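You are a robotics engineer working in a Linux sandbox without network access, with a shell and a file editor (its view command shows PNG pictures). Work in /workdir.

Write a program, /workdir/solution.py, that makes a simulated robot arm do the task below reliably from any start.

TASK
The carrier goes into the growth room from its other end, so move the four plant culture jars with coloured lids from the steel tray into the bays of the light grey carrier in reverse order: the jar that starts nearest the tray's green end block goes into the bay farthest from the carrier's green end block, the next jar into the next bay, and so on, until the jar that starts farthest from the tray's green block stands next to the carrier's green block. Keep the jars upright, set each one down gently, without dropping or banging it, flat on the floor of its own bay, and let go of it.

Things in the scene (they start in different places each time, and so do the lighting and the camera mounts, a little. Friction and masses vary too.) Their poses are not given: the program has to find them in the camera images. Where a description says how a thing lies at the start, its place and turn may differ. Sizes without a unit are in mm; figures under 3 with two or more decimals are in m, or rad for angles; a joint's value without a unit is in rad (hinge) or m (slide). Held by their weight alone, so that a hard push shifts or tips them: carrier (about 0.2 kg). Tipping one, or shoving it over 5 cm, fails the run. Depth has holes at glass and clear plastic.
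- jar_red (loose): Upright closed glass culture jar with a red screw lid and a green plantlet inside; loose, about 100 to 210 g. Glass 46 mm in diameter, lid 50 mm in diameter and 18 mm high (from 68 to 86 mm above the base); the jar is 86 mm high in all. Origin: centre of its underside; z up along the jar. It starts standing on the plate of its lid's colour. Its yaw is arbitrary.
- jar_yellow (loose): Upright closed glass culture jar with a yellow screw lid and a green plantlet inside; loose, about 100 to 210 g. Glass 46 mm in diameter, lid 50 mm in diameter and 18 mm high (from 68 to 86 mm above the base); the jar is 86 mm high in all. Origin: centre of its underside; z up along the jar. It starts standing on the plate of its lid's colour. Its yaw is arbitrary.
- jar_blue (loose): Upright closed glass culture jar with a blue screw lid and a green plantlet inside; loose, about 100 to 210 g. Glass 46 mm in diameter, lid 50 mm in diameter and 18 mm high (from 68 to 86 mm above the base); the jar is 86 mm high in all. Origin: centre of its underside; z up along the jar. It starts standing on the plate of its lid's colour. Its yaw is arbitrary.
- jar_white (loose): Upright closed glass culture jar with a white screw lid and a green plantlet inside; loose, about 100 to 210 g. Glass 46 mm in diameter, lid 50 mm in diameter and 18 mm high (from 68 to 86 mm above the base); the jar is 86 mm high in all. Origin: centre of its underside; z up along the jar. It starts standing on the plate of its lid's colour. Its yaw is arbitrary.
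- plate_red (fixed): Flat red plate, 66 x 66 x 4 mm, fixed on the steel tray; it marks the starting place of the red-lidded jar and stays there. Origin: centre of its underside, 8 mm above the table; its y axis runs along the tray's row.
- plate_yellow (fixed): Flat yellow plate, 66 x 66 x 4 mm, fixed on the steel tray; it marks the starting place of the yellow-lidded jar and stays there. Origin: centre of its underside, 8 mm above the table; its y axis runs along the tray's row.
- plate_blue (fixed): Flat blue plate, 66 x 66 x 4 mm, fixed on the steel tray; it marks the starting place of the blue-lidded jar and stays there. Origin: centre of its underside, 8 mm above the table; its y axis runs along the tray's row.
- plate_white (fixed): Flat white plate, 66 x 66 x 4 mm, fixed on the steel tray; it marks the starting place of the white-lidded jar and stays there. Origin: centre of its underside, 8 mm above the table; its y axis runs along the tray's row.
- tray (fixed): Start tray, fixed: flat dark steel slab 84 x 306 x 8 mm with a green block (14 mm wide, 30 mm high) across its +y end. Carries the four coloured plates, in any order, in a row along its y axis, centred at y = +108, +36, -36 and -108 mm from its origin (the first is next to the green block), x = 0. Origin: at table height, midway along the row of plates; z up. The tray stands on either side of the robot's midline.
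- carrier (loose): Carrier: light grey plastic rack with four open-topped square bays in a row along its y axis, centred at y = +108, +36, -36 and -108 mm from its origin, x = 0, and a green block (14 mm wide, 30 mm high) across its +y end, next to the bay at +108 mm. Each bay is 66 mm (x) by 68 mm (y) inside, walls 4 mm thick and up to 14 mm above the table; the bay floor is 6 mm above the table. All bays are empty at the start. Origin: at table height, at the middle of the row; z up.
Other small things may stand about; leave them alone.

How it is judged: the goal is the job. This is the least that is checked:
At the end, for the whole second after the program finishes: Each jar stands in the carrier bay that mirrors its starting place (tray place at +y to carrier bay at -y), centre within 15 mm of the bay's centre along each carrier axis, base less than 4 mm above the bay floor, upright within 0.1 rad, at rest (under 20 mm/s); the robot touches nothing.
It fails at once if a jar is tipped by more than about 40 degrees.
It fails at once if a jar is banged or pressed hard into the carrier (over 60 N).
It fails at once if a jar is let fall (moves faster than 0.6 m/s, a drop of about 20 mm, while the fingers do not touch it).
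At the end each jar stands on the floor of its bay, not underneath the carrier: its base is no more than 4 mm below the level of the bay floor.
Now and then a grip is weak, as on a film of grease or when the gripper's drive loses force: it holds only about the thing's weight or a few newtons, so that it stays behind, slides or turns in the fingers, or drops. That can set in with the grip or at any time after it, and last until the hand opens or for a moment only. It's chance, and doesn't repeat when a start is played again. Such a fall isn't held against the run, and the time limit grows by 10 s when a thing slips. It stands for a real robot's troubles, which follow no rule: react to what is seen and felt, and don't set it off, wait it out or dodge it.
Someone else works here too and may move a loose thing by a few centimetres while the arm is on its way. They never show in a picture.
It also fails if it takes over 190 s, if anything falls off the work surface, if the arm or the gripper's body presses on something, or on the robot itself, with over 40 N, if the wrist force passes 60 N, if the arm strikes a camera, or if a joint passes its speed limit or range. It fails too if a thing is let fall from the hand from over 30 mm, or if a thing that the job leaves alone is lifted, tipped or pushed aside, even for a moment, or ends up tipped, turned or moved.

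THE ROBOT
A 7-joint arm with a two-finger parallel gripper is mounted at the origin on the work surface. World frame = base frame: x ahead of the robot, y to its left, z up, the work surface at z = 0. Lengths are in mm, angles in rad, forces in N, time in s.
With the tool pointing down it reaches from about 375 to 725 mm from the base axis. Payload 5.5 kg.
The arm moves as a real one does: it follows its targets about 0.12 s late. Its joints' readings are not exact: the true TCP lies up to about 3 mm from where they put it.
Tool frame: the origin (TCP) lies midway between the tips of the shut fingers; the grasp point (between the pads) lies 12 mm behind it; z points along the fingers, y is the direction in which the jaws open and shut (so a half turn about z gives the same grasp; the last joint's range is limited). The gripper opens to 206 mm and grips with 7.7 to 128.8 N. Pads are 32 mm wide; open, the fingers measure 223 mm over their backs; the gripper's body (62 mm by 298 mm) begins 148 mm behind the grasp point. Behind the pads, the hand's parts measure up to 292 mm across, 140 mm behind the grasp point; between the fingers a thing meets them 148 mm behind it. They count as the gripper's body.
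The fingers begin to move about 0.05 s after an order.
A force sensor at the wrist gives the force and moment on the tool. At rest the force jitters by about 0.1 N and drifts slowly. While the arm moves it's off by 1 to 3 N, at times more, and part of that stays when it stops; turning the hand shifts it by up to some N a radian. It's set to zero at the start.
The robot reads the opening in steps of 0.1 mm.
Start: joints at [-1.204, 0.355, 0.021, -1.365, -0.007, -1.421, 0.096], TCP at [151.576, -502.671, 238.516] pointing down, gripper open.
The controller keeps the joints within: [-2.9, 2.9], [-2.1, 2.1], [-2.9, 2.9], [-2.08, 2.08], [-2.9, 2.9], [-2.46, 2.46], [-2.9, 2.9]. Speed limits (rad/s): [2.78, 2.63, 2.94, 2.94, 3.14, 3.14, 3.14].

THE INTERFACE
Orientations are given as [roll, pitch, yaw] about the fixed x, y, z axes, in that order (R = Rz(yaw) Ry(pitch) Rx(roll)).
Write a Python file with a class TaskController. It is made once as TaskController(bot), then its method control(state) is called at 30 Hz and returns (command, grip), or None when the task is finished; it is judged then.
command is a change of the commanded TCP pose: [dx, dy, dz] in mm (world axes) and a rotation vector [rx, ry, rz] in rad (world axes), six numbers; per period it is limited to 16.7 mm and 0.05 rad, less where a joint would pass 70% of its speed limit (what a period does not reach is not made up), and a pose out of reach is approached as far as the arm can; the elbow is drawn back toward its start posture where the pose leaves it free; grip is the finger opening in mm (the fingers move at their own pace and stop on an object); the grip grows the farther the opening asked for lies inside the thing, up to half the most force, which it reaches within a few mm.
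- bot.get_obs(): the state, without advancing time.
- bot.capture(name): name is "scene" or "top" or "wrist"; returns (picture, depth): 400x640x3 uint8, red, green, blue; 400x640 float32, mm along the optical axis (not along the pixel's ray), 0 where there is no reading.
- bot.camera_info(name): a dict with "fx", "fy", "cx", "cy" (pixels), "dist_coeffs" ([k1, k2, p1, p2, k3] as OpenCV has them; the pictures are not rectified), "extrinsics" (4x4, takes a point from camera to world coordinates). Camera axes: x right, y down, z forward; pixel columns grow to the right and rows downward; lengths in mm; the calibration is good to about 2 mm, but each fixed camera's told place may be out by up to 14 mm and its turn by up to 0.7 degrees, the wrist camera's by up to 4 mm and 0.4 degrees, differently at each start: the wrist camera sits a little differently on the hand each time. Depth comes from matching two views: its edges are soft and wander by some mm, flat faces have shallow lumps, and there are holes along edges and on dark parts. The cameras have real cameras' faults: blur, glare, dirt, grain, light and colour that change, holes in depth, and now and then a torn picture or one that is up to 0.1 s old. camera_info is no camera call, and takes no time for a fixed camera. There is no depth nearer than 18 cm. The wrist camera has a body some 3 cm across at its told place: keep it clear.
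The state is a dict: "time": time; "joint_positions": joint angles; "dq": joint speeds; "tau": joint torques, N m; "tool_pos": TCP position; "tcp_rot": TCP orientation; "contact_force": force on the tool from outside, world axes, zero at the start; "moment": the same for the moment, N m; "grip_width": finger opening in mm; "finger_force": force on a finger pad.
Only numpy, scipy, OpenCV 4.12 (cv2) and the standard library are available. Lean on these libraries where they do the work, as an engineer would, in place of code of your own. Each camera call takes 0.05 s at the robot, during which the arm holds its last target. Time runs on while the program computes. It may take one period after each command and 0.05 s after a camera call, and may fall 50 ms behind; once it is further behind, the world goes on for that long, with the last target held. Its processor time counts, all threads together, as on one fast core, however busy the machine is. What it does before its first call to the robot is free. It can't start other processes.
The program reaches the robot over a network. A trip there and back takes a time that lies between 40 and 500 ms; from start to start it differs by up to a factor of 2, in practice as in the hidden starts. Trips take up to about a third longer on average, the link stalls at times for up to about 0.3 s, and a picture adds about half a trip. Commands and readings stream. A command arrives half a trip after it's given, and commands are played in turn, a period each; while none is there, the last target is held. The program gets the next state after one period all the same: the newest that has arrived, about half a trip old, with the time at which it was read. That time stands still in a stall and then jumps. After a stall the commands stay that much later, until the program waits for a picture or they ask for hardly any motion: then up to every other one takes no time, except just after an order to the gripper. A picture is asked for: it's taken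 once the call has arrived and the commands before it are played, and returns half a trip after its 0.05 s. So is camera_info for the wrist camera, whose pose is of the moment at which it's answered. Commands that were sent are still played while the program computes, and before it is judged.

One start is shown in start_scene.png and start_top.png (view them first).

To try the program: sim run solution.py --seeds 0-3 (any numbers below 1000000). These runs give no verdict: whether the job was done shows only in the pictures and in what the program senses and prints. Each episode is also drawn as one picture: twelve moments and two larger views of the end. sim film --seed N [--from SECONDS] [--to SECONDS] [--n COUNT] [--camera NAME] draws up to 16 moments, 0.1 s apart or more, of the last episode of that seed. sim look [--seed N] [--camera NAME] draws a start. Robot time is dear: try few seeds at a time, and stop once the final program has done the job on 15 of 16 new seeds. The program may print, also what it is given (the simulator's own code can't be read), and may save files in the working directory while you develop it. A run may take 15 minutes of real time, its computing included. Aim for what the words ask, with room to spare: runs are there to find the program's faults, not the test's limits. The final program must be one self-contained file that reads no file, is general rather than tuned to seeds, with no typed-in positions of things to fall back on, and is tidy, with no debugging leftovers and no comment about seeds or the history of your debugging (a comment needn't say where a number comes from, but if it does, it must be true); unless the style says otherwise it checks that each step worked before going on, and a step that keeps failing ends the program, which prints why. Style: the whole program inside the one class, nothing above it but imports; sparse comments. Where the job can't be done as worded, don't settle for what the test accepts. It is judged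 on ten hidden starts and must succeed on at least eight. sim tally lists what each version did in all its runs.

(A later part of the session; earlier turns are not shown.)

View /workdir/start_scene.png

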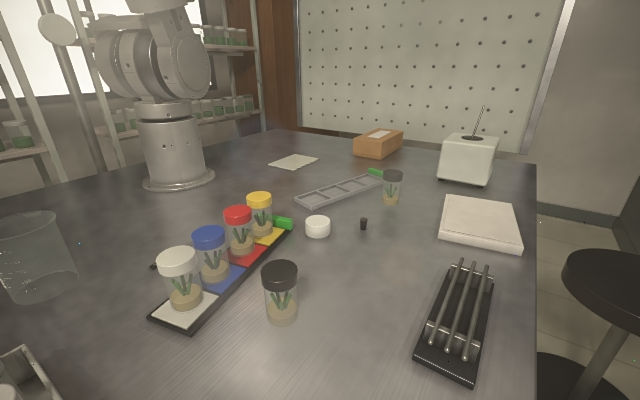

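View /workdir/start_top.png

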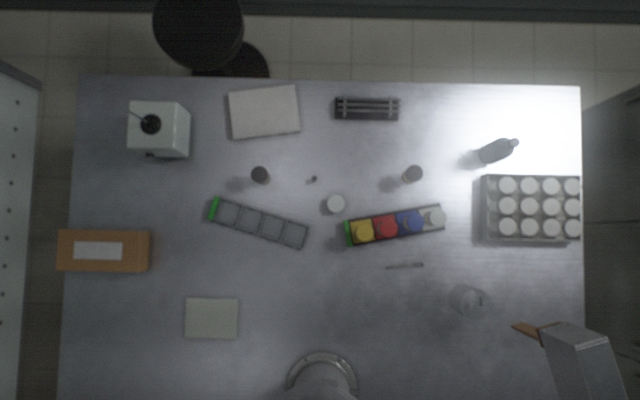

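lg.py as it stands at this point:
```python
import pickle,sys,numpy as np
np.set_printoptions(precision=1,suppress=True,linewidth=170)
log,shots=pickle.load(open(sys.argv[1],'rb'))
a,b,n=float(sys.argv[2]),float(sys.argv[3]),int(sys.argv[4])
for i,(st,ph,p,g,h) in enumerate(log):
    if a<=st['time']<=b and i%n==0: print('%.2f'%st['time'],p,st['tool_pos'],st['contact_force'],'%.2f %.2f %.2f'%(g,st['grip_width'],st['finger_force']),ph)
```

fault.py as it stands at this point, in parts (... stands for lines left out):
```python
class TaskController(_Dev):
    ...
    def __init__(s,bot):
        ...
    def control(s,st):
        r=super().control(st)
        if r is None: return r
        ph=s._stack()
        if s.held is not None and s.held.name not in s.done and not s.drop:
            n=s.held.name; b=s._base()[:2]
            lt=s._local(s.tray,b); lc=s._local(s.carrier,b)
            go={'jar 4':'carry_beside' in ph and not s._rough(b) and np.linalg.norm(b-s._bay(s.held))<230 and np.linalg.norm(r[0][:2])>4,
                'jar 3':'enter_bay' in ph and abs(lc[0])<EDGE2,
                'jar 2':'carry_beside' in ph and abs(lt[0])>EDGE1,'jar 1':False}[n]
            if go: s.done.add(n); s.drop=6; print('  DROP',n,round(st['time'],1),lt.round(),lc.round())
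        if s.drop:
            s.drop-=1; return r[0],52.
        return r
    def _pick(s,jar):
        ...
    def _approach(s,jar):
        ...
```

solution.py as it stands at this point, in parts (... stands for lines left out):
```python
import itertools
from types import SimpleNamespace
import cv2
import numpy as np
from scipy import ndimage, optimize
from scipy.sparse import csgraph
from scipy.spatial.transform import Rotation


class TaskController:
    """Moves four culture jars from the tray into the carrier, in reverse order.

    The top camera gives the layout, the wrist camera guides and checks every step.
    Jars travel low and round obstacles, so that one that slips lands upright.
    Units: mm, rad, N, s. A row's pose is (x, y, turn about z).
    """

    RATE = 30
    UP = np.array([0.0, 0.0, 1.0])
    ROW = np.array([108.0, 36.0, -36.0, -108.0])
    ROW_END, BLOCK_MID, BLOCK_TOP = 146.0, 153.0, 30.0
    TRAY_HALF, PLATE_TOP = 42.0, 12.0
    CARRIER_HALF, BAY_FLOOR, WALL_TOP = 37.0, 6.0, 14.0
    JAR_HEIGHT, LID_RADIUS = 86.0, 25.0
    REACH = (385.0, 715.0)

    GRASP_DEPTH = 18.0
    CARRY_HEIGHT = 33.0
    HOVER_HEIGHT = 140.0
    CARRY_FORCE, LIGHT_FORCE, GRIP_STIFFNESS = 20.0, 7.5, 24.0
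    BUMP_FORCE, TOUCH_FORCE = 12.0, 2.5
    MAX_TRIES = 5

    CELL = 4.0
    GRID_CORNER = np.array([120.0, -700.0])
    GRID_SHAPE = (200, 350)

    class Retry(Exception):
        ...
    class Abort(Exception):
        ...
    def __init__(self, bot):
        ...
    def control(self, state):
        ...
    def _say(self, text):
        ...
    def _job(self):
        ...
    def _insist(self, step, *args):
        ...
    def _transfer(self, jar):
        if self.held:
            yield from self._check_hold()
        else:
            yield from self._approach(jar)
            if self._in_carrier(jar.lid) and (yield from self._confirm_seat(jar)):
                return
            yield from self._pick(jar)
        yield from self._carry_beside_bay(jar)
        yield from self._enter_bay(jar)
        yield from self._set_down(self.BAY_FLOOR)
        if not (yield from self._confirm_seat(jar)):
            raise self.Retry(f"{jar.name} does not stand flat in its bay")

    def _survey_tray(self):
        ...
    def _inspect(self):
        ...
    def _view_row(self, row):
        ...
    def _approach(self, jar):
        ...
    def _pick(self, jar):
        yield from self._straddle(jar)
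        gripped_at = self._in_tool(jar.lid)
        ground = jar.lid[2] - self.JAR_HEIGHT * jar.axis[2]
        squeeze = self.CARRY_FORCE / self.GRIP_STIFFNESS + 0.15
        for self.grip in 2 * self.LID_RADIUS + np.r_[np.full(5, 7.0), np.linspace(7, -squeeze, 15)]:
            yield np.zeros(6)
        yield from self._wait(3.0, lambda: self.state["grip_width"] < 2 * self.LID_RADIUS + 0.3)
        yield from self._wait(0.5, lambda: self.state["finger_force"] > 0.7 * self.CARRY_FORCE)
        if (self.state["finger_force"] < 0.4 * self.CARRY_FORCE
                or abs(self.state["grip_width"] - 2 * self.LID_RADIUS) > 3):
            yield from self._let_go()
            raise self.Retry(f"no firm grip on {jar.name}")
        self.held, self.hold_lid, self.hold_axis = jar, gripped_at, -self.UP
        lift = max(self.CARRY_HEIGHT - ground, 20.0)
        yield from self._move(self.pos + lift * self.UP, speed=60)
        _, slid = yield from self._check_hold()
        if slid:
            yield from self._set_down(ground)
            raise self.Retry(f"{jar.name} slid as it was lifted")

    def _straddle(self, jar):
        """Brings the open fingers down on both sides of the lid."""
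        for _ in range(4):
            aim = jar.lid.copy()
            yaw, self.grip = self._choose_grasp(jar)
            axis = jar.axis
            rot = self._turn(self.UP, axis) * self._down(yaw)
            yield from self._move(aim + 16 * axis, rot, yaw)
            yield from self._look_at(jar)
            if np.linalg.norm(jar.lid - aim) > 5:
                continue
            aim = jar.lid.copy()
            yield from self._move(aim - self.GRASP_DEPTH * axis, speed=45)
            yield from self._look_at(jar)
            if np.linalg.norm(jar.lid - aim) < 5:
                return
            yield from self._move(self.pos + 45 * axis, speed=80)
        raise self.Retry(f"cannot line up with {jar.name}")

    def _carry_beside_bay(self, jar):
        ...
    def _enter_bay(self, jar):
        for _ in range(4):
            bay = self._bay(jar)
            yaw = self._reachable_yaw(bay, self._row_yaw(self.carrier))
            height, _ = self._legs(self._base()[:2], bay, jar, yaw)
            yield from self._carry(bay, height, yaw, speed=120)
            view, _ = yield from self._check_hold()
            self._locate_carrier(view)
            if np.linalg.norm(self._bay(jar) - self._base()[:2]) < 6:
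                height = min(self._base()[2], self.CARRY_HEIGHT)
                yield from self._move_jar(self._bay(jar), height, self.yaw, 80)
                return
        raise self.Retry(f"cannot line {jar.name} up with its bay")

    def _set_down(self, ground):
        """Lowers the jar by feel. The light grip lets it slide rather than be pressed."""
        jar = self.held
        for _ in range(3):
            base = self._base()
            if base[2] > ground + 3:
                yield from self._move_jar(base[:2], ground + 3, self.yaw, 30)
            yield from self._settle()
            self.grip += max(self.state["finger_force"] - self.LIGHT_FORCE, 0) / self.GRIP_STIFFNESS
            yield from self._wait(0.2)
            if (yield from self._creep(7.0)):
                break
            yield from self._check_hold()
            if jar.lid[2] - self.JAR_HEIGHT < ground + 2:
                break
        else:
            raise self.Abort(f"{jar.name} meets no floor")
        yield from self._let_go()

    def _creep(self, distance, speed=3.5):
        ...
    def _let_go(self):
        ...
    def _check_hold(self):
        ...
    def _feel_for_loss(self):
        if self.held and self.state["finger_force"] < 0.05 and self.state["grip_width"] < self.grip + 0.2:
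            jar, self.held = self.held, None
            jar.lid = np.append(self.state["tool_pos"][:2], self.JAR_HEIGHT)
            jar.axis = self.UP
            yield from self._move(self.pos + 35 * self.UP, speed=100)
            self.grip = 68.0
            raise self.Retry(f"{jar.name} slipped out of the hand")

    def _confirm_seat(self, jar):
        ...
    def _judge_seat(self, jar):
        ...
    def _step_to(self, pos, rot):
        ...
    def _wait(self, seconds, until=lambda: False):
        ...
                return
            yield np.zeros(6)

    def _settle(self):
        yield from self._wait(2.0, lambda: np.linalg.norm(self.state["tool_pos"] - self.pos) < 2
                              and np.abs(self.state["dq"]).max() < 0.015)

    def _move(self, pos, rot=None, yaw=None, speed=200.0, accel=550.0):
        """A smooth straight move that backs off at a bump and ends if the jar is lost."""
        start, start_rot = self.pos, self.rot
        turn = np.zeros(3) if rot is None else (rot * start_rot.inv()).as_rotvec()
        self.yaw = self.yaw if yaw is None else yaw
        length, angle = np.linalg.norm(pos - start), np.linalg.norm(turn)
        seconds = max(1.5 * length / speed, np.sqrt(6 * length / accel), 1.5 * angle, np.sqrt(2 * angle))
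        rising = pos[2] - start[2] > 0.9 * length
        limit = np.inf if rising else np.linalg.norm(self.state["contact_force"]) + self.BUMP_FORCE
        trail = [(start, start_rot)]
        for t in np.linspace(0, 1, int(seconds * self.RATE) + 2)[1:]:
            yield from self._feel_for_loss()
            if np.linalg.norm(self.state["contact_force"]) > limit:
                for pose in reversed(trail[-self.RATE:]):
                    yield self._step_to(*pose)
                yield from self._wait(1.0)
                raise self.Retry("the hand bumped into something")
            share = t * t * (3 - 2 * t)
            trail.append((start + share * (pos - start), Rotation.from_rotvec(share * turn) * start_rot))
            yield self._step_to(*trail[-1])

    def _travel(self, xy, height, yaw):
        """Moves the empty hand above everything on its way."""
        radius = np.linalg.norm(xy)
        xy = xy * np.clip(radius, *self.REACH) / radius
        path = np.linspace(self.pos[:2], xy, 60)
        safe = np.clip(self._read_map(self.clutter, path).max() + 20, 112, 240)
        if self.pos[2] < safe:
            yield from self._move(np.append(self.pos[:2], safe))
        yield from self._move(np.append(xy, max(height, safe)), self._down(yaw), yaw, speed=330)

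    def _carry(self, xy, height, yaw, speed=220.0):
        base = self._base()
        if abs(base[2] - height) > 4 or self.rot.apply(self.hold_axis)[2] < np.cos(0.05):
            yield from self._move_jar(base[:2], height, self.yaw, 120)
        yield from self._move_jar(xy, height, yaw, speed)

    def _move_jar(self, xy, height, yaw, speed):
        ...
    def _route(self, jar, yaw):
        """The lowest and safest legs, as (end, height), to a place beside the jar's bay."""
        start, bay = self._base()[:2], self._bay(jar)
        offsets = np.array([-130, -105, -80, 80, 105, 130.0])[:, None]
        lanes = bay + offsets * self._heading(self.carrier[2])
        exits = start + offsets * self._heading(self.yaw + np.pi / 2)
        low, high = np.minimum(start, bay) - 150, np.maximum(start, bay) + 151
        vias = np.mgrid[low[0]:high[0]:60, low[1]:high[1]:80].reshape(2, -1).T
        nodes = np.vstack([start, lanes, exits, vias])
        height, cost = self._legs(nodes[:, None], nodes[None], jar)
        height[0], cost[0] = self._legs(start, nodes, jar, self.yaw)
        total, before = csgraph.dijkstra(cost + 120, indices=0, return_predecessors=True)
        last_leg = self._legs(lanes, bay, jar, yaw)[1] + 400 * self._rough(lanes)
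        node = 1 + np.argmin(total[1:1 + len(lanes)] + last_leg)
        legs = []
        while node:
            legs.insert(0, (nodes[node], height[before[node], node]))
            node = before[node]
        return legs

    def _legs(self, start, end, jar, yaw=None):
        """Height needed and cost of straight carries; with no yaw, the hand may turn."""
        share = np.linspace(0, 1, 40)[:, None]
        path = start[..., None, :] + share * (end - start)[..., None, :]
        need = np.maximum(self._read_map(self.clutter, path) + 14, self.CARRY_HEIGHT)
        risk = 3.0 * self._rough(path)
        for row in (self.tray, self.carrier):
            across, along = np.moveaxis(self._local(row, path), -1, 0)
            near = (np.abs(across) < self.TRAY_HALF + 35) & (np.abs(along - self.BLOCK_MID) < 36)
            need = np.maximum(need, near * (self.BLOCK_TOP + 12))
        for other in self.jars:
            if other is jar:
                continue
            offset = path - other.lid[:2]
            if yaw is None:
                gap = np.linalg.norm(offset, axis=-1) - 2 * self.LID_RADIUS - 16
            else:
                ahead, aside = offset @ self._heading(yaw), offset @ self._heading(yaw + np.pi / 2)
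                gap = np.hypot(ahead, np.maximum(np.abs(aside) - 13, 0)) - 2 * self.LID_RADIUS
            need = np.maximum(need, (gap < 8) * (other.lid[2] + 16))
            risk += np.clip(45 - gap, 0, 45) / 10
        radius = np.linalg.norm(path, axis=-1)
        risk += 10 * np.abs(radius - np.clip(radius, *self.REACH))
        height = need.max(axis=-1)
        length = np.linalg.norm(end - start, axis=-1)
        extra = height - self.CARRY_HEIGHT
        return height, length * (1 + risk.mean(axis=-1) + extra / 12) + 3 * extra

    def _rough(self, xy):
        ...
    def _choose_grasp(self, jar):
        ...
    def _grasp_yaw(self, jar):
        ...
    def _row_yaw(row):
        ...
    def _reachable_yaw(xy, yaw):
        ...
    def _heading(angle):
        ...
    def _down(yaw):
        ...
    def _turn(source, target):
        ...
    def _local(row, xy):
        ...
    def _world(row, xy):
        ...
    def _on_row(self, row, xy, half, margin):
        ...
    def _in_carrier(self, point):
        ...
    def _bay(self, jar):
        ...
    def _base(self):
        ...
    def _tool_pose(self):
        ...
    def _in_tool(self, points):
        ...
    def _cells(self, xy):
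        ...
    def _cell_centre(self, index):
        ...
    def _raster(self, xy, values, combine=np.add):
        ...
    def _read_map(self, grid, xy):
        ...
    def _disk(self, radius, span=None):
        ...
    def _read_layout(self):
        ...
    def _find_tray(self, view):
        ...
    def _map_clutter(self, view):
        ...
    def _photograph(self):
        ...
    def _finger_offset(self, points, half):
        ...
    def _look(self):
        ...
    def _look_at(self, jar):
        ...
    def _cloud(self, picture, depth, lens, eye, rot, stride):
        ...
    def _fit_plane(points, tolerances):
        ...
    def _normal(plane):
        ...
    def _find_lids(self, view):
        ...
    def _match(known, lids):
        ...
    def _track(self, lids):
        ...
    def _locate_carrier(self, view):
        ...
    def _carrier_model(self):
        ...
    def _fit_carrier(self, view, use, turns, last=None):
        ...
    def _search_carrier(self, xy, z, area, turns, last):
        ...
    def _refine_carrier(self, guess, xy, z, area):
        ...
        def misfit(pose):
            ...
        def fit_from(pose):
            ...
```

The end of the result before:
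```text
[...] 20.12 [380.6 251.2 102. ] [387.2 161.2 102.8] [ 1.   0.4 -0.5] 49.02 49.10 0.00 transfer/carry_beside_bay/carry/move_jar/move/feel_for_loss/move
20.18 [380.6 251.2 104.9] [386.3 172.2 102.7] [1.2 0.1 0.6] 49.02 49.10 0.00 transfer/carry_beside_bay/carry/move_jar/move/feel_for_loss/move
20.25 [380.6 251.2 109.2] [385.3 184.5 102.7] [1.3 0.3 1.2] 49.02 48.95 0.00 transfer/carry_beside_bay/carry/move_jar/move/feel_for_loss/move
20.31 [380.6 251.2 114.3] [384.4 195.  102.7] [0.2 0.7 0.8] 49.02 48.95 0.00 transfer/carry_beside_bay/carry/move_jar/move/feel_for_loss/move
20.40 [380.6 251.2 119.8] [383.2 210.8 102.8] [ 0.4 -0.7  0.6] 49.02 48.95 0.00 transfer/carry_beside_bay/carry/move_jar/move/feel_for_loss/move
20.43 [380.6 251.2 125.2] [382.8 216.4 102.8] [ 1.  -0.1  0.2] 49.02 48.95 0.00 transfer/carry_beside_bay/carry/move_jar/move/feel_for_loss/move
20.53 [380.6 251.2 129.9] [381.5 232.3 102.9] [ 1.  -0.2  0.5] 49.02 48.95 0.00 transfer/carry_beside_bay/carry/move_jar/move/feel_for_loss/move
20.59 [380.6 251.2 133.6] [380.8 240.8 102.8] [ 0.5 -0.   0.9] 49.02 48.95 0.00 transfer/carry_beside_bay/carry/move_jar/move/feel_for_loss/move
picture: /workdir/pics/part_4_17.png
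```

```bash
cd /workdir; cat > chk2.py <<'E'
import pickle,glob,numpy as np,cv2
from solution import TaskController as T
from scipy.spatial.transform import Rotation
from scipy import ndimage
np.set_printoptions(precision=1,suppress=True,linewidth=150)
for f in sorted(glob.glob('d/run*.pkl')):
    log,shots=pickle.load(open(f,'rb'));c=T(None)
    V=[c._cloud(p,d.astype('f4'),l,e,Rotation.from_matrix(R),1 if i==0 else 2) for i,(t,p,d,l,e,R) in enumerate(shots)]
    c._find_tray(V[0]);q=c._local(c.tray,V[0].xyz[:,:2]);m=(abs(q[:,0])<40)&(abs(q[:,1]-150)<22)&(abs(V[0].xyz[:,2]-30)<5)
    w=[(l[0]['grip_width'],l[0]['finger_force']) for l in log if l[4] and 'carry' in l[1]]
    out=[]
    top=c._raster(V[0].xyz[:,:2],V[0].xyz[:,2],np.maximum)
    W=np.zeros(c.GRID_SHAPE,'f4')
    for v in V[1:]:
        mm=v.xyz[:,2]<45; a=c._raster(v.xyz[mm,:2],v.area[mm]); W=np.maximum(W,c._raster(v.xyz[mm,:2],v.area[mm]*v.xyz[mm,2])/(a+1e-3)*(a>10))
    lab,n=ndimage.label(W>4)
    for i in range(1,n+1):
        k=lab==i
        if 8<k.sum()<130: out.append((int(k.sum()),round(float(W[k].max())),round(float(top[ndimage.binary_dilation(k,iterations=4)].max()))))
    print(f,'block',np.median(q[m,1]).round(),'jars',np.array([c._local(c.tray,j.lid[:2])[1] for j in c.jars]),np.median(w,0),out)
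E
python3 chk2.py
```

```text
d/run_452_192.pkl block 155.0 jars [ 108.    35.9  -40.6 -103.3] [49.5 22.9] [(59, 17, 12), (12, 12, 7), (10, 12, 30), (11, 14, 90), (21, 23, 174), (9, 19, 6)]
d/run_459_-205.pkl block 154.0 jars [ 105.3   39.   -37.9 -106.4] [49.5 23. ] [(60, 11, 9), (10, 14, 10), (9, 8, 11), (86, 41, 85), (12, 18, 32), (31, 7, 89), (12, 13, 12), (10, 13, 34), (30, 6, 86), (24, 13, 43), (14, 42, 47), (10, 28, 41), (15, 39, 47)]
d/run_472_-253.pkl block 155.0 jars [ 109.3   35.6  -35.3 -109.6] [49.5 22.9] [(12, 8, 7), (9, 12, 6), (62, 10, 10), (9, 9, 16), (19, 11, 8), (9, 19, 5), (89, 37, 53), (11, 13, 11), (13, 15, 6), (13, 16, 93), (21, 13, 91), (11, 9, 90), (27, 26, 24), (25, 26, 173), (15, 13, 6), (10, 19, 91), (9, 9, 7)]
d/run_480_261.pkl block 158.0 jars [ 109.1   40.2  -40.5 -108.8] [49.5 22.9] [(12, 13, 6), (64, 11, 10), (68, 36, 85), (11, 26, 91), (20, 25, 28), (31, 25, 174), (12, 7, 7), (11, 11, 41), (9, 29, 46)]
d/run_496_233.pkl block 157.0 jars [ 105.8   33.   -38.7 -100.1] [49.5 26. ] [(61, 23, 9), (11, 18, 8), (21, 26, 28), (9, 10, 89), (98, 33, 134)]
d/run_500_236.pkl block 156.0 jars [ 105.    39.5  -41.7 -102.8] [49.5 22.9] [(59, 14, 9), (9, 10, 67), (10, 9, 7), (13, 18, 90), (28, 25, 25), (11, 21, 89), (36, 26, 172)]
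d/run_507_-225.pkl block 151.0 jars [ 107.3   35.8  -38.4 -104.8] [49.5 23. ] [(10, 18, 5), (63, 24, 13), (63, 35, 82), (10, 10, 91), (10, 15, 91), (24, 26, 90), (62, 33, 169)]
d/run_515_-256.pkl block 154.0 jars [ 109.1   34.5  -33.  -110.6] [49.5 23. ] [(56, 17, 10), (9, 12, 8), (24, 26, 25), (9, 18, 90), (11, 18, 5), (12, 16, 89), (11, 24, 93), (9, 14, 5), (39, 28, 173), (10, 13, 6), (32, 23, 44)]
d/run_515_171.pkl block 155.0 jars [ 110.4   33.3  -39.7 -104. ] [49.5 22.7] [(61, 13, 9), (9, 11, 6), (11, 7, 6), (10, 12, 88), (9, 18, 91), (20, 42, 87), (11, 16, 92), (39, 26, 134), (11, 16, 138), (107, 31, 46)]
d/run_516_-233.pkl block 150.0 jars [ 112.6   33.1  -37.4 -108.2] [49.5 22.9] [(58, 16, 9), (10, 12, 7), (14, 14, 10), (55, 25, 85), (9, 23, 17), (10, 8, 13), (15, 8, 7), (12, 28, 92), (19, 14, 83), (60, 29, 175)]
d/run_524_198.pkl block 156.0 jars [ 106.1   33.1  -29.5 -109.7] [49.5 22.9] [(58, 18, 10), (10, 8, 95), (11, 9, 7), (9, 15, 85), (10, 13, 74)]
d/run_531_163.pkl block 155.0 jars [ 110.2   35.1  -35.3 -110. ] [49.5 23. ] [(9, 13, 7), (48, 16, 10), (18, 12, 7), (11, 17, 32), (29, 14, 8), (9, 12, 85), (43, 14, 7), (9, 10, 4)]
d/run_537_238.pkl block 154.0 jars [ 105.    37.8  -32.8 -110.1] [49.5 22.8] [(63, 12, 9), (9, 14, 6), (9, 10, 6), (11, 8, 5), (19, 21, 94), (21, 16, 90), (32, 25, 174), (124, 30, 135), (11, 15, 38), (12, 37, 49)]
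d/run_541_-228.pkl block 151.0 jars [ 102.2   37.8  -36.  -104. ] [49.5 22.9] [(63, 17, 10), (57, 36, 86), (127, 39, 89), (14, 11, 91), (11, 21, 93), (47, 27, 174)]
d/run_542_-251.pkl block 152.0 jars [ 112.6   34.1  -37.5 -109.2] [49.5 26.5] [(16, 7, 11), (10, 9, 6), (54, 12, 9), (10, 10, 84), (10, 33, 89), (53, 27, 135), (52, 26, 171), (10, 10, 6), (11, 21, 134), (123, 28, 48), (11, 27, 45)]
d/run_546_253.pkl block 155.0 jars [ 109.3   34.1  -34.4 -109.1] [49.5 21.5] [(10, 10, 396), (19, 44, 6), (21, 44, 778), (14, 21, 6), (19, 17, 6), (11, 27, 4), (12, 12, 7), (19, 10, 10), (17, 15, 25), (22, 12, 10), (9, 14, 33), (16, 19, 17), (24, 24, 6), (12, 36, 43), (24, 25, 25), (20, 20, 6), (9, 13, 8)]
d/run_555_252.pkl block 158.0 jars [ 109.3   33.6  -37.3 -105.6] [49.5 22.6] [(60, 15, 9), (65, 29, 86), (15, 11, 6), (61, 31, 36), (22, 32, 34), (23, 22, 174), (80, 26, 133), (18, 43, 45)]
d/run_585_-217.pkl block 151.0 jars [ 103.    40.4  -34.9 -108.6] [49.5 22.9] [(119, 23, 13), (15, 19, 5), (10, 19, 6), (21, 44, 8), (23, 45, 7), (22, 28, 13), (19, 7, 9), (69, 38, 91), (11, 6, 6), (59, 31, 36), (20, 31, 97), (26, 25, 26), (30, 31, 175), (33, 42, 43), (37, 40, 41)]
d/run_592_-223.pkl block 153.0 jars [ 109.3   33.6  -32.3 -110.6] [49.5 22.8] [(102, 35, 55), (66, 11, 11), (9, 15, 6), (93, 40, 87), (26, 28, 133), (39, 26, 167), (13, 20, 88), (10, 16, 89)]
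```

```bash
cd /workdir; python3 - <<'E'
s=open('solution.py').read()
def rep(a,b):
    global s
    assert s.count(a)==1,(a,s.count(a)); s=s.replace(a,b)
rep("    CARRY_HEIGHT = 33.0\n","    CARRY_HEIGHT, CARRY_SPEED = 24.0, 115.0\n")
rep("Jars travel low and round obstacles, so that one that slips lands upright.","Jars travel low, slowly and round obstacles, so that one that slips can land upright.")
rep('''        length, angle = np.linalg.norm(pos - start), np.linalg.norm(turn)
        seconds = max(1.5 * length / speed, np.sqrt(6 * length / accel), 1.5 * angle, np.sqrt(2 * angle))
''','''        length = np.linalg.norm(pos - start)
        extent = max(length, speed * np.linalg.norm(turn), 1e-3)
        peak = min(speed, np.sqrt(extent * accel))
        cruise, ramp = (np.ones(int(t * self.RATE) + 1) for t in (extent / peak, max(peak / accel, 0.3)))
        pace = np.convolve(cruise, ramp)
''')
rep('''        for t in np.linspace(0, 1, int(seconds * self.RATE) + 2)[1:]:
''','''        for share in np.cumsum(pace) / pace.sum():
''')
rep("            share = t * t * (3 - 2 * t)\n","")
rep("speed=200.0, accel=550.0","speed=200.0, accel=450.0")
rep("speed=330)","speed=280)")
rep("speed=60)","speed=45)")
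rep("self.GRASP_DEPTH * axis, speed=45)","self.GRASP_DEPTH * axis, speed=35)")
rep("ground + 3, self.yaw, 30)","ground + 3, self.yaw, 22)")
rep("def _carry(self, xy, height, yaw, speed=220.0):","def _carry(self, xy, height, yaw):")
rep('''self.yaw, 120)
        yield from self._move_jar(xy, height, yaw, speed)''','''self.yaw, 80)
        yield from self._move_jar(xy, height, yaw, self.CARRY_SPEED)''')
rep("self._carry(bay, height, yaw, speed=120)","self._carry(bay, height, yaw)")
rep("height, _ = self._legs(self._base()[:2], bay, jar, yaw)","height, _ = self._legs(self._base()[:2], bay, jar, yaw, berth=10)")
rep("self._legs(lanes, bay, jar, yaw)[1]","self._legs(lanes, bay, jar, yaw, berth=10)[1]")
rep('''    def _legs(self, start, end, jar, yaw=None):
        """Height needed and cost of straight carries; with no yaw, the hand may turn."""''','''    def _legs(self, start, end, jar, yaw=None, berth=45):
        """Height needed and cost of straight carries. With no yaw, the hand may turn.

        The berth is the room left round the carrier's block, in case it has been moved.
        """''')
rep('''        for row in (self.tray, self.carrier):
            across, along = np.moveaxis(self._local(row, path), -1, 0)
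            near = (np.abs(across) < self.TRAY_HALF + 35) & (np.abs(along - self.BLOCK_MID) < 36)
''','''        for row, margin in ((self.tray, 22), (self.carrier, berth)):
            beyond = np.abs(self._local(row, path) - [0, self.BLOCK_MID]) - [self.TRAY_HALF, 7]
            near = np.linalg.norm(np.maximum(beyond, 0), axis=-1) < self.GLASS_RADIUS + margin
''')
rep("JAR_HEIGHT, LID_RADIUS = 86.0, 25.0","JAR_HEIGHT, LID_RADIUS, GLASS_RADIUS = 86.0, 25.0, 23.0")
rep("lift = max(self.CARRY_HEIGHT - ground, 20.0)","lift = max(self.CARRY_HEIGHT - ground, 12.0) + self.LID_RADIUS * np.hypot(*jar.axis[:2])")
rep('''        if self.held and self.state["finger_force"] < 0.05 and self.state["grip_width"] < self.grip + 0.2:
''','''        if (self.held and self.state["finger_force"] < 0.4 * self.CARRY_FORCE
                and self.state["grip_width"] < self.CARRY_GRIP + 0.15):
''')
rep('''        squeeze = self.CARRY_FORCE / self.GRIP_STIFFNESS + 0.15
        for self.grip in 2 * self.LID_RADIUS + np.r_[np.full(5, 7.0), np.linspace(7, -squeeze, 15)]:
            yield np.zeros(6)
''','''        for opening in np.r_[np.full(5, 8.0), np.linspace(8, 0, 15)]:
            self.grip = self.CARRY_GRIP + opening
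            yield np.zeros(6)
''')
rep("    BUMP_FORCE,","    CARRY_GRIP = 2 * LID_RADIUS - 1.0\n    BUMP_FORCE,")
rep("GRIP_STIFFNESS = 20.0, 7.5, 24.0","GRIP_STIFFNESS = 22.0, 7.5, 24.0")
rep('''                break
            yield from self._check_hold()
''','''                break
            self.grip = self.CARRY_GRIP
            yield from self._check_hold()
''')
open('solution.py','w').write(s)
s=open('fault.py').read()
s=s.replace("np.linalg.norm(r[0][:2])>4","np.linalg.norm(r[0][:2])>3.4").replace("s.drop=6","s.drop=5").replace("return r[0],52.","return r[0],51.")
open('fault.py','w').write(s)
E
(cat solution.py devtail.py fault.py; echo "EDGE1,EDGE2=35,45") > dev.py; sim run dev.py --seeds 16-18
```

```text
seed 16: ran (174.19 s, 2.55 s of it while the program computed)
  peaks (forces smoothed over 0.04 s; joint_speed as a share of its limit): {'wrist_N': 21.72, 'joint_speed': 0.28}
  printed:
      DROP jar 4 16.5 [  17. -172.] [ 88. 258.]
       ff 16.91 1.02 49.98 transfer/carry_beside_bay/carry/move_jar/move
    [ 17.8 s] trying again: jar 4 slipped out of the hand
       jar moved 19.7 jar 4 [-2.1 11.4  0. ] [535. -20.  86.] [0. 0. 1.]
       ff 25.48 8.52 49.83 transfer/pick/pick/move
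       ff 25.62 14.02 49.69 transfer/pick/pick/check_hold/check_hold/look/photograph/wait
       hold 26.6 [ -1.1  -0.1 -17.6] [ -0.7  -0.4 -13.7] [-0. -0. -1.] maxF 11.5
    [ 31.0 s] trying again: jar 4 slid as it was lifted
       jar moved 33.0 jar 4 [  0.2  -0.8 -20. ] [536. -20.  86.] [0. 0. 1.]
    [ 52.9 s] jar 4 stands in its bay, 2.4 mm off centre
      DROP jar 3 70.0 [ -45. -427.] [-43.  36.]
       ff 70.47 0.22 49.98 transfer/enter_bay/carry/move_jar/move
       ff 70.7 13.97 49.54 transfer/enter_bay/check_hold/check_hold/look/photograph/wait
       jar moved 71.6 jar 3 [  1.9   1.4 -10.5] [ 495. -248.  100.] [0.1  0.03 0.99]
       hold 71.6 [  0.1  -0.5 -18.1] [-0.1 -1.  -7.7] [-0.   -0.1  -0.99] maxF 2.9
    [ 79.9 s] jar 3 stands in its bay, 1.1 mm off centre
       hold 90.0 [ -0.9   0.2 -17.6] [ -1.2   0.  -12.6] [-0. -0. -1.] maxF 2.2
    [ 94.0 s] trying again: jar 2 slid as it was lifted
       jar moved 95.6 jar 2 [-0.1  0.  -7.1] [539. 198.  98.] [0. 0. 1.]
      DROP jar 2 103.2 [-35. -40.] [ 78. 404.]
       ff 103.67 0.0 50.13 transfer/carry_beside_bay/carry/move_jar/move
       jar moved 110.6 jar 2 [ -0.6   8.8 -13. ] [ 403. -332.   97.] [-0.1  -0.02  1.  ]
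       hold 110.6 [ -0.9   0.1 -17.6] [-9.6 -1.1 -5.1] [-0.   0.1 -1. ] maxF 2.5
       ff 109.94 9.32 49.24 transfer/carry_beside_bay/set_down/move_jar/move
    [116.1 s] trying again: jar 2 slid on the way, set down for a new grip
       jar moved 117.8 jar 2 [  8.    1.5 -10.8] [ 411. -331.   86.] [0. 0. 1.]
    [134.6 s] jar 2 stands in its bay, 0.9 mm off centre
      spoil jar
       jar moved 138.4 jar 1 [-29.9  26.7   0. ] [538. 275.  98.] [0. 0. 1.]
      spoil carrier
       carrier moved 159.0 [-25.    31.41  -0.1 ]
    [159.0 s] the carrier is not where it was
    [170.2 s] jar 1 stands in its bay, 1.0 mm off centre
    [172.5 s] done: all four jars stand in their bays
    d/run_531_164.pkl shift [8.8 2.5] fo [-2.7 -1.4  0. ]
seed 17: ran (105.91 s, 2.02 s of it while the program computed)
  peaks (forces smoothed over 0.04 s; joint_speed as a share of its limit): {'wrist_N': 23.22, 'joint_speed': 0.25}
  printed:
      DROP jar 4 20.9 [-229.  312.] [ -94. -100.]
       ff 21.42 0.0 50.13 transfer/carry_beside_bay/carry/move_jar/move
    [ 22.3 s] trying again: jar 4 slipped out of the hand
       jar moved 24.1 jar 4 [-13.3 -10.6   0.1] [361. 121.  86.] [0. 0. 1.]
    [ 44.7 s] jar 4 stands in its bay, 0.2 mm off centre
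      DROP jar 3 64.8 [-195.  455.] [-43.  36.]
       ff 65.33 1.09 49.98 transfer/enter_bay/carry/move_jar/move
       ff 65.55 11.9 49.54 transfer/enter_bay/check_hold/check_hold/look/photograph/wait
       jar moved 66.5 jar 3 [  0.2   0.8 -10. ] [461. 252. 100.] [0.09 0.01 1.  ]
       hold 66.5 [ -0.7   0.3 -17.7] [-3.1  1.  -6.8] [-0.   -0.09 -1.  ] maxF 2.1
    [ 75.5 s] jar 3 stands in its bay, 2.4 mm off centre
      DROP jar 2 86.5 [-36.  41.] [  67. -393.]
       ff 87.1 0.0 50.57 transfer/carry_beside_bay/carry/move_jar/move
    [ 88.0 s] trying again: jar 2 slipped out of the hand
    [ 91.8 s] trying again: jar 2 is not seen standing anywhere near
    [ 96.0 s] trying again: jar 2 is not seen standing anywhere near
    [100.1 s] trying again: jar 2 is not seen standing anywhere near
    [104.3 s] trying again: jar 2 is not seen standing anywhere near
    [104.3 s] stopped, job not done: 5 tries failed, the last because jar 2 is not seen standing anywhere near
    d/run_585_-217.pkl shift [  6.1 -10.5] fo [ 1.5 -2.   0. ]
seed 18: ran (94.7 s, 1.97 s of it while the program computed)
  peaks (forces smoothed over 0.04 s; joint_speed as a share of its limit): {'wrist_N': 21.3, 'joint_speed': 0.3}
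  printed:
      DROP jar 4 16.4 [  39. -174.] [ 89. 288.]
       ff 16.82 7.54 49.83 transfer/carry_beside_bay/carry/move_jar/move
    [ 17.8 s] trying again: jar 4 slipped out of the hand
       jar moved 19.6 jar 4 [-5.8 17.9 -0.4] [540.  71.  86.] [0. 0. 1.]
    [ 38.6 s] jar 4 stands in its bay, 1.8 mm off centre
      DROP jar 3 56.0 [  -9. -457.] [-44.  36.]
       ff 56.34 0.94 49.98 transfer/enter_bay/carry/move_jar/move
       ff 56.57 13.22 49.54 transfer/enter_bay/check_hold/check_hold/look/photograph/wait
       jar moved 57.5 jar 3 [  0.1   0.5 -10.7] [ 462. -183.   99.] [0.12 0.   0.99]
       hold 57.5 [  0.2  -0.9 -17.5] [-0.6 -1.  -7.4] [ 0.   -0.11 -0.99] maxF 3.0
    [ 65.7 s] jar 3 stands in its bay, 1.3 mm off centre
      DROP jar 2 76.5 [-36. -35.] [ 59. 445.]
       ff 76.9 8.04 49.83 transfer/carry_beside_bay/carry/move_jar/move
    [ 77.8 s] trying again: jar 2 slipped out of the hand
    [ 81.6 s] trying again: jar 2 is not seen standing anywhere near
    [ 85.4 s] trying again: jar 2 is not seen standing anywhere near
    [ 89.2 s] trying again: jar 2 is not seen standing anywhere near
    [ 93.1 s] trying again: jar 2 is not seen standing anywhere near
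    [ 93.1 s] stopped, job not done: 5 tries failed, the last because jar 2 is not seen standing anywhere near
    d/run_546_254.pkl shift [-3.7  3.6] fo [-2.7  0.4  0. ]
seed 16 drawn, picture: /workdir/pics/film_27_16.png
seed 17 drawn, picture: /workdir/pics/film_27_17.png
seed 18 drawn, picture: /workdir/pics/film_27_18.png
3 run
```

```bash
cd /workdir; python3 lg.py d/run_531_164.pkl 24.9 31 5 | cut -c1-150; echo;  python3 lg.py d/run_531_164.pkl 88.3 94 5| cut -c1-150; echo; python3 lg.py d/run_531_164.pkl 103.4 116 8| cut -c1-150;  python3 lg.py d/run_472_-253.pkl 69.5 71.6 3| cut -c1-150
```

```text
25.04 [535.  -20.3  73.5] [534.8 -20.6  68.5] [-0.6  1.6  9. ] 49.00 49.54 23.18 transfer/pick/pick/move
25.18 [535.  -20.3  80.8] [534.8 -20.7  68.5] [-0.4  1.2  7.6] 49.00 49.54 23.18 transfer/pick/pick/move
25.37 [535.  -20.3  87.8] [534.7 -20.7  68.5] [-0.6  1.   5.9] 49.00 49.54 23.18 transfer/pick/pick/move
25.54 [535.  -20.3  91.6] [533.7 -20.8  69.8] [-0.8 -0.  -1.9] 49.00 49.83 7.89 transfer/pick/pick/move
25.70 [535.  -20.3  92. ] [534.3 -20.6  77.8] [-0.8 -0.2 -1.3] 49.00 49.54 20.72 transfer/pick/pick/check_hold/check_hold/look/photograph/wait
25.88 [535.  -20.3  92. ] [535.6 -20.4  87.9] [-0.6  0.4 -0.7] 49.00 49.54 21.02 transfer/pick/pick/check_hold/check_hold/look/photograph/wait
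26.04 [535.  -20.3  92. ] [535.4 -20.3  92.1] [-0.8 -0.  -0.7] 49.00 49.54 21.02 transfer/pick/pick/set_down/move_jar/move
26.77 [535.  -20.3  90.5] [535.  -19.8  92.4] [-0.4  0.1 -1.4] 49.00 49.54 21.02 transfer/pick/pick/set_down/move_jar/move
26.96 [535.  -20.3  87.3] [535.1 -20.1  92.4] [-0.2  0.3 -0.9] 49.00 49.54 21.01 transfer/pick/pick/set_down/move_jar/move
27.12 [535.  -20.3  83.7] [535.  -20.6  92.4] [-0.3  0.2 -1. ] 49.00 49.54 21.01 transfer/pick/pick/set_down/move_jar/move
27.28 [535.  -20.3  80.1] [535.  -20.7  92.4] [-0.6  0.2 -0.9] 49.00 49.54 21.02 transfer/pick/pick/set_down/move_jar/move
27.45 [535.  -20.3  76.9] [537.6 -20.6  91.8] [ 0.1 -0.3 -0.1] 49.00 49.54 21.01 transfer/pick/pick/set_down/move_jar/move
27.62 [535.  -20.3  75.5] [535.9 -20.7  86. ] [-0.7 -0.  -1. ] 49.00 49.54 21.02 transfer/pick/pick/set_down/move_jar/move
27.78 [535.  -20.3  75.4] [535.  -20.8  80.8] [-0.8 -0.4 -1.1] 49.00 49.54 21.01 transfer/pick/pick/set_down/settle/wait
27.95 [535.  -20.3  75.4] [535.2 -20.9  77.5] [-0.7 -0.3 -1.1] 49.00 49.54 21.01 transfer/pick/pick/set_down/settle/wait
28.11 [535.  -20.3  75.4] [535.2 -20.9  75.9] [-0.6 -0.2 -1.6] 49.56 49.54 21.02 transfer/pick/pick/set_down/wait
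28.28 [535.  -20.3  75.4] [535.3 -20.9  75.8] [-0.8  0.  -1.2] 49.56 49.54 21.02 transfer/pick/pick/set_down/wait
28.45 [535.  -20.3  74.8] [535.3 -21.2  75.8] [-0.9  0.1 -1. ] 49.56 49.54 21.02 transfer/pick/pick/set_down/creep
28.59 [535.  -20.3  74.2] [535.1 -21.6  75.8] [-0.7 -0.  -1.2] 49.56 49.69 8.88 transfer/pick/pick/set_down/creep
28.77 [535.  -20.3  73.7] [535.1 -21.5  75.8] [-0.9  0.  -1. ] 49.56 49.69 7.70 transfer/pick/pick/set_down/creep
28.96 [535.  -20.3  73.1] [535.6 -21.1  75.6] [-0.7 -0.2 -1.2] 49.56 49.69 7.70 transfer/pick/pick/set_down/creep
29.12 [535.  -20.3  72.5] [535.  -20.7  74.6] [-0.9  0.1 -0.8] 49.56 49.69 7.70 transfer/pick/pick/set_down/creep
29.29 [535.  -20.3  71.9] [535.  -20.7  74. ] [-1.   0.3 -0.9] 49.56 49.69 7.70 transfer/pick/pick/set_down/creep
29.44 [535.  -20.3  71.3] [535.1 -20.7  73.6] [-1.   0.1 -1. ] 49.56 49.69 7.70 transfer/pick/pick/set_down/creep
29.62 [535.  -20.3  70.7] [535.1 -20.7  72.9] [-1.1 -0.  -0.9] 49.56 49.69 7.70 transfer/pick/pick/set_down/creep
29.77 [535.  -20.3  70.4] [535.2 -20.7  72.4] [-1.3  0.2  5.9] 68.00 49.69 7.73 transfer/pick/pick/set_down/let_go/wait
29.96 [535.  -20.3  70.4] [535.5 -20.7  72.3] [-2.   0.3  8.9] 68.00 49.69 7.76 transfer/pick/pick/set_down/let_go/wait
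30.12 [535.  -20.3  70.4] [535.7 -20.8  72.1] [-3.9  0.8 16.9] 68.00 49.69 7.91 transfer/pick/pick/set_down/let_go/wait
30.28 [535.  -20.3  71.3] [535.4 -20.9  71.1] [-1.  -0.5 -0.2] 68.00 64.68 0.00 transfer/pick/pick/set_down/let_go/move
30.46 [535.  -20.3  79. ] [534.8 -20.6  70.6] [-1.2 -0.2  0.4] 68.00 67.91 0.00 transfer/pick/pick/set_down/let_go/move
30.62 [535.  -20.3  93.5] [534.8 -20.6  70.6] [-1.1 -0.3 -0.1] 68.00 68.06 0.00 transfer/pick/pick/set_down/let_go/move
30.77 [535.  -20.3 105.8] [534.8 -20.6  70.6] [-1.2 -0.3  0.2] 68.00 68.06 0.00 transfer/pick/pick/set_down/let_go/move
30.96 [535.  -20.3 110.4] [531.1 -20.7  74.4] [-1.7 -0.6 -1.5] 68.00 68.06 0.00 transfer/pick/pick/set_down/let_go/move

88.46 [538.9 196.9  80.9] [538.2 196.2  80.1] [-0.7  0.1 -0.9] 49.00 49.54 23.19 transfer/pick/pick/move
88.62 [538.9 196.9  84.9] [538.8 196.4  80.4] [-0.8  0.  -1. ] 49.00 49.54 23.36 transfer/pick/pick/move
88.79 [538.9 196.9  90.1] [539.  196.5  80.3] [-1.   0.1  0.3] 49.00 49.69 10.30 transfer/pick/pick/move
88.96 [538.9 196.9  92.1] [539.4 196.7  80.6] [-0.8 -0.1 -1.2] 49.00 49.69 10.17 transfer/pick/pick/move
89.12 [538.9 196.9  92.1] [539.6 196.7  82.4] [-0.8 -0.1 -1.4] 49.00 49.69 10.17 transfer/pick/pick/check_hold/check_hold/look/photograph/wait
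89.29 [538.9 196.9  92.1] [539.1 196.4  88.1] [-1.1  0.2 -1.4] 49.00 49.54 19.48 transfer/pick/pick/check_hold/check_hold/look/photograph/wait
90.04 [538.9 196.9  91.7] [539.1 196.6  92.6] [-0.7 -0.  -1.4] 49.00 49.54 20.28 transfer/pick/pick/set_down/move_jar/move
90.21 [538.9 196.9  89.9] [539.1 196.6  92.6] [-0.7 -0.1 -1.4] 49.00 49.54 20.28 transfer/pick/pick/set_down/move_jar/move
90.38 [538.9 196.9  88.5] [539.  196.6  92.6] [-0.8  0.  -1.3] 49.00 49.54 20.28 transfer/pick/pick/set_down/move_jar/move
90.54 [538.9 196.9  88.5] [539.  196.6  92.6] [-0.8 -0.2 -1.3] 49.00 49.54 20.28 transfer/pick/pick/set_down/settle/wait
90.70 [538.9 196.9  88.5] [539.  196.6  92.6] [-0.7 -0.1 -1.2] 49.00 49.54 20.28 transfer/pick/pick/set_down/settle/wait
90.88 [538.9 196.9  88.5] [540.1 197.1  91.9] [-1.   0.1 -1.7] 49.00 49.54 20.28 transfer/pick/pick/set_down/settle/wait
91.03 [538.9 196.9  88.5] [539.3 196.8  90.7] [-1.1  0.1 -1.6] 49.00 49.54 20.28 transfer/pick/pick/set_down/settle/wait
91.21 [538.9 196.9  88.5] [539.1 196.7  89.4] [-1.1 -0.2 -1.8] 49.53 49.54 20.28 transfer/pick/pick/set_down/wait
91.38 [538.9 196.9  88.1] [539.1 196.6  89.1] [-1.1 -0.4 -1.4] 49.53 49.54 20.28 transfer/pick/pick/set_down/creep
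91.54 [538.9 196.9  87.5] [539.1 196.5  89. ] [-1.1 -0.2 -1.5] 49.53 49.54 14.06 transfer/pick/pick/set_down/creep
91.71 [538.9 196.9  87. ] [539.1 196.5  89. ] [-0.7 -0.1 -1.5] 49.53 49.69 8.03 transfer/pick/pick/set_down/creep
91.87 [538.9 196.9  86.4] [538.9 196.3  88.6] [-1.  -0.4 -1.4] 49.53 49.69 8.02 transfer/pick/pick/set_down/creep
92.04 [538.9 196.9  85.8] [538.8 196.5  87.9] [-0.6 -0.3 -1.6] 49.53 49.69 8.02 transfer/pick/pick/set_down/creep
92.20 [538.9 196.9  85.2] [538.9 196.5  87.4] [-0.9 -0.  -1.3] 49.53 49.69 8.02 transfer/pick/pick/set_down/creep
92.37 [538.9 196.9  84.6] [539.  196.5  86.8] [-1.  -0.2 -1.5] 49.53 49.69 8.02 transfer/pick/pick/set_down/creep
92.54 [538.9 196.9  84. ] [539.  196.4  86.2] [-0.9 -0.1 -1.2] 49.53 49.69 8.02 transfer/pick/pick/set_down/creep
92.71 [538.9 196.9  83.5] [539.  196.4  85.7] [-0.8 -0.2 -1.2] 49.53 49.69 8.02 transfer/pick/pick/set_down/creep
92.88 [538.9 196.9  83.3] [539.2 196.5  85.5] [-2.4 -0.2  7.7] 68.00 49.69 8.07 transfer/pick/pick/set_down/let_go/wait
93.03 [538.9 196.9  83.3] [539.3 196.5  85.4] [-4.4 -0.5 15.6] 68.00 49.69 8.15 transfer/pick/pick/set_down/let_go/wait
93.17 [538.9 196.9  83.3] [539.4 196.5  85.1] [-5.2 -0.2 17.3] 68.00 49.69 8.20 transfer/pick/pick/set_down/let_go/wait
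93.37 [538.9 196.9  85.2] [539.  196.3  83.7] [-1.   0.1 -0. ] 68.00 67.03 0.00 transfer/pick/pick/set_down/let_go/move
93.53 [538.9 196.9  94.4] [538.8 196.5  83.5] [-1.2 -0.2 -0. ] 68.00 67.91 0.00 transfer/pick/pick/set_down/let_go/move
93.70 [538.9 196.9 109.5] [538.7 196.5  83.5] [-1.1  0.   0. ] 68.00 68.06 0.00 transfer/pick/pick/set_down/let_go/move
93.88 [538.9 196.9 120.3] [538.7 196.5  83.5] [-0.7 -0.  -0.1] 68.00 68.06 0.00 transfer/pick/pick/set_down/let_go/move

103.50 [475.8 100.7  92.3] [507.3 148.3  93. ] [-0.9  0.2 -0.9] 49.00 49.54 23.18 transfer/carry_beside_bay/carry/move_jar/move
103.78 [459.2  75.2  92.3] [490.2 122.2  92.7] [-0.4  0.3 -0.1] 49.00 50.86 0.00 transfer/carry_beside_bay/carry/move_jar/move
104.04 [442.6  49.7  92.4] [473.8  97.2  92.7] [-0.8  0.1 -0.9] 49.00 49.24 9.26 transfer/carry_beside_bay/carry/move_jar/move
104.31 [426.   24.2  92.4] [457.5  72.   92.7] [-1.8 -0.1 -1. ] 49.00 49.24 9.32 transfer/carry_beside_bay/carry/move_jar/move
104.58 [416.9  10.2  92.4] [441.   46.5  92.8] [-1.  -0.2 -1.3] 49.00 49.24 9.32 transfer/carry_beside_bay/carry/move_jar/move
104.84 [416.7   9.9  99.6] [424.5  21.3  92.8] [-1.6 -0.6 -1.6] 49.00 49.24 9.32 transfer/carry_beside_bay/carry/move_jar/move
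105.11 [416.7   9.9 110.2] [416.7   9.2  93. ] [-1.4 -0.4 -1.6] 49.00 49.24 9.32 transfer/carry_beside_bay/carry/move_jar/move
105.38 [412.9  -0.1 110.4] [414.9   9.6  99.5] [-1.5 -0.2 -1.9] 49.00 49.24 9.32 transfer/carry_beside_bay/carry/move_jar/move
105.64 [402.7 -27.5 110.4] [418.4   9.9 111.4] [-0.8 -0.1 -0.7] 49.00 49.24 9.33 transfer/carry_beside_bay/carry/move_jar/move
105.91 [392.1 -55.9 110.4] [413.9  -0.4 111.7] [-1.3  0.4 -1.7] 49.00 49.24 9.33 transfer/carry_beside_bay/carry/move_jar/move
106.17 [381.5 -84.3 110.4] [399.8 -30.1 111.5] [-1.8 -0.7 -1.6] 49.00 49.24 9.32 transfer/carry_beside_bay/carry/move_jar/move
106.44 [ 370.9 -112.8  110.4] [389.5 -59.3 111.7] [-0.6 -0.2 -2. ] 49.00 49.24 9.32 transfer/carry_beside_bay/carry/move_jar/move
106.71 [ 360.6 -140.1  110.4] [378.8 -88.6 111.8] [-0.5  0.3 -1.5] 49.00 49.24 9.32 transfer/carry_beside_bay/carry/move_jar/move
106.97 [ 356.9 -150.1  110.2] [ 368.  -117.1  111.9] [-0.2 -0.  -1.7] 49.00 49.24 9.32 transfer/carry_beside_bay/carry/move_jar/move
107.23 [ 356.9 -150.1   99.6] [ 357.7 -142.9  112.2] [-0.  -1.2 -1.6] 49.00 49.24 9.32 transfer/carry_beside_bay/carry/move_jar/move
107.50 [ 357.  -150.5   92.4] [ 356.8 -151.2  112. ] [-0.8  0.1 -1.1] 49.00 49.24 9.33 transfer/carry_beside_bay/carry/move_jar/move
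107.73 [ 361.  -166.7   92.4] [ 358.5 -150.8  102.3] [ 0.4 -0.2 -1.1] 49.00 49.24 9.33 transfer/carry_beside_bay/carry/move_jar/move
108.03 [ 368.3 -196.2   92.4] [ 355.3 -151.    92.1] [-0.   0.2 -1.3] 49.00 49.24 9.32 transfer/carry_beside_bay/carry/move_jar/move
108.30 [ 375.5 -225.6   92.4] [ 361.3 -164.9   92.5] [-0.3  0.5 -0.8] 49.00 49.24 9.33 transfer/carry_beside_bay/carry/move_jar/move
108.58 [ 382.8 -255.1   92.4] [ 367.7 -197.5   92.8] [ 0.2 -0.3 -1.2] 49.00 49.24 9.32 transfer/carry_beside_bay/carry/move_jar/move
108.84 [ 390.1 -284.6   92.4] [ 375.2 -225.    92.8] [-0.5 -0.7 -1.3] 49.00 49.24 9.33 transfer/carry_beside_bay/carry/move_jar/move
109.10 [ 397.3 -314.1   92.4] [ 382.4 -253.1   92.8] [-0.7 -0.8 -1.7] 49.00 49.24 9.33 transfer/carry_beside_bay/carry/move_jar/move
109.38 [ 403.2 -338.    92.4] [ 390.5 -282.3   92.7] [-0.1 -0.3 -1.1] 49.00 49.24 9.33 transfer/carry_beside_bay/carry/move_jar/move
109.64 [ 404.2 -341.7   92.4] [ 397.4 -312.4   92.8] [-0.8  0.1 -1.4] 49.00 49.24 9.33 transfer/carry_beside_bay/check_hold/check_hold/look/photograph
109.91 [ 404.2 -341.7   92.4] [ 403.6 -338.4   92.7] [-0.1 -1.2 -1.9] 49.00 49.24 9.32 transfer/carry_beside_bay/check_hold/check_hold/look/photograph
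110.79 [ 405.9 -341.4   90.5] [ 404.3 -341.8   92.8] [-0.4 -0.2 -1.1] 49.00 49.24 9.33 transfer/carry_beside_bay/set_down/move_jar/move
111.06 [ 409.8 -340.6   86.4] [ 404.  -342.4   92.9] [-0.5 -0.2 -1. ] 49.00 49.24 9.33 transfer/carry_beside_bay/set_down/move_jar/move
111.31 [ 412.  -340.2   84.1] [ 402.6 -343.6   92.5] [-1.8 -0.4 -1. ] 49.00 49.24 9.32 transfer/carry_beside_bay/set_down/move_jar/move
111.59 [ 412.1 -340.2   84. ] [ 411.1 -340.9   85.8] [-0.4 -0.2 -1.4] 49.00 49.24 9.30 transfer/carry_beside_bay/set_down/settle/wait
111.86 [ 412.1 -340.2   84. ] [ 412.5 -340.2   84.1] [-0.4 -0.  -1. ] 49.00 49.24 9.29 transfer/carry_beside_bay/set_down/settle/wait
112.12 [ 412.1 -340.2   84. ] [ 414.  -339.1   83.8] [-1.   0.4 -1.2] 49.00 49.24 9.29 transfer/carry_beside_bay/set_down/settle/wait
112.39 [ 412.1 -340.2   84. ] [ 413.2 -340.6   83.6] [-0.7 -0.2 -1.3] 49.00 49.24 9.29 transfer/carry_beside_bay/set_down/settle/wait
112.66 [ 412.1 -340.2   84. ] [ 412.1 -340.6   84.4] [-0.7  0.1 -1.1] 49.00 49.24 9.29 transfer/carry_beside_bay/set_down/settle/wait
112.92 [ 412.1 -340.2   84. ] [ 412.  -340.5   84.5] [-0.9  0.1 -1.3] 49.00 49.24 9.29 transfer/carry_beside_bay/set_down/settle/wait
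113.19 [ 412.1 -340.2   84. ] [ 411.9 -340.4   84.5] [-1.   0.  -1.2] 49.07 49.24 9.29 transfer/carry_beside_bay/set_down/wait
113.46 [ 412.1 -340.2   83.4] [ 411.8 -340.4   84.5] [-0.7  0.1 -1.2] 49.07 49.24 9.29 transfer/carry_beside_bay/set_down/creep
113.72 [ 412.1 -340.2   82.5] [ 411.8 -340.4   84.5] [-0.8 -0.1 -1.4] 49.07 49.24 8.47 transfer/carry_beside_bay/set_down/creep
113.98 [ 412.1 -340.2   81.6] [ 411.1 -340.    83.9] [-0.5  0.1 -1.2] 49.07 49.24 8.46 transfer/carry_beside_bay/set_down/creep
114.26 [ 412.1 -340.2   80.6] [ 411.9 -340.5   83.1] [-0.4 -0.2 -1.2] 49.07 49.24 8.47 transfer/carry_beside_bay/set_down/creep
114.53 [ 412.1 -340.2   79.7] [ 412.2 -340.6   82.3] [-0.1 -0.2 -1.6] 49.07 49.24 8.47 transfer/carry_beside_bay/set_down/creep
114.78 [ 412.1 -340.2   78.8] [ 412.4 -340.7   81.6] [-0.4 -0.4 -1.3] 49.07 49.24 8.47 transfer/carry_beside_bay/set_down/creep
115.06 [ 412.1 -340.2   78.5] [ 412.4 -340.9   81.1] [-1.   2.1 13.3] 68.00 49.24 9.36 transfer/carry_beside_bay/set_down/let_go/wait
115.33 [ 412.1 -340.2   78.5] [ 412.5 -341.2   80.7] [-0.6 -0.7 -0.2] 68.00 50.27 0.09 transfer/carry_beside_bay/set_down/let_go/wait
115.58 [ 412.7 -340.1   85. ] [ 412.5 -340.6   79.8] [-0.6 -0.3 -0.1] 68.00 67.91 0.00 transfer/carry_beside_bay/set_down/let_go/move
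115.86 [ 414.9 -339.6  107.3] [ 412.6 -340.9   79.7] [-0.7 -0.5  0.2] 68.00 68.06 0.00 transfer/carry_beside_bay/set_down/let_go/move
69.52 [ 466.9 -219.1   80. ] [ 467.  -219.    79.8] [-0.2  1.  -0.1] 49.02 53.07 0.00 transfer/pick/wait
69.61 [ 466.9 -219.1   80. ] [ 466.9 -219.3   79.9] [-0.1  0.4 -0.3] 49.02 51.45 0.00 transfer/pick/wait
69.71 [ 466.9 -219.1   80. ] [ 466.7 -219.3   79.7] [0.7 0.1 3.4] 49.02 49.69 9.95 transfer/pick/wait
69.82 [ 466.9 -219.1   81.9] [ 466.7 -219.3   79.8] [-0.2  0.1 -1.7] 49.02 49.54 23.01 transfer/pick/move
69.91 [ 466.9 -219.1   86.7] [ 466.6 -219.2   79.8] [-0.   0.6 -1.5] 49.02 49.54 23.10 transfer/pick/move
70.01 [ 466.9 -219.1   92.5] [ 466.5 -219.2   79.9] [-0.   0.6 -1.6] 49.02 49.54 23.10 transfer/pick/move
70.09 [ 466.9 -219.1   97.7] [ 466.6 -219.3   80.1] [ 0.2  0.4 -1.3] 49.02 49.54 23.09 transfer/pick/move
70.21 [ 466.9 -219.1  100.8] [ 467.  -219.5   80.3] [ 0.1  0.3 -1.6] 49.02 49.54 21.69 transfer/pick/move
70.32 [ 466.9 -219.1  101. ] [ 467.1 -219.5   80.4] [ 0.3  0.3 -1.2] 49.02 49.69 12.71 transfer/pick/check_hold/check_hold/look/photograph/wait
70.41 [ 466.9 -219.1  101. ] [ 467.4 -219.6   80.9] [-0.1  0.4 -1.8] 49.02 49.69 12.63 transfer/pick/check_hold/check_hold/look/photograph/wait
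70.51 [ 466.9 -219.1  101. ] [ 466.  -219.1   83.4] [-0.2  0.1 -2.2] 49.02 49.69 12.63 transfer/pick/check_hold/check_hold/look/photograph/wait
70.60 [ 466.9 -219.1  101. ] [ 464.9 -218.7   88.7] [-0.9  0.6 -1.8] 49.02 49.54 12.63 transfer/pick/check_hold/check_hold/look/photograph/wait
71.43 [ 466.9 -219.1  102.1] [ 468.1 -219.8  102.4] [-0.2  0.2 -0.1] 49.02 48.95 0.00 transfer/pick/check_hold/check_hold/feel_for_loss/move
71.53 [ 466.9 -219.1  107. ] [ 468.1 -219.8  102.4] [-0.1  0.3 -0.2] 49.02 48.95 0.00 transfer/pick/check_hold/check_hold/feel_for_loss/move
```

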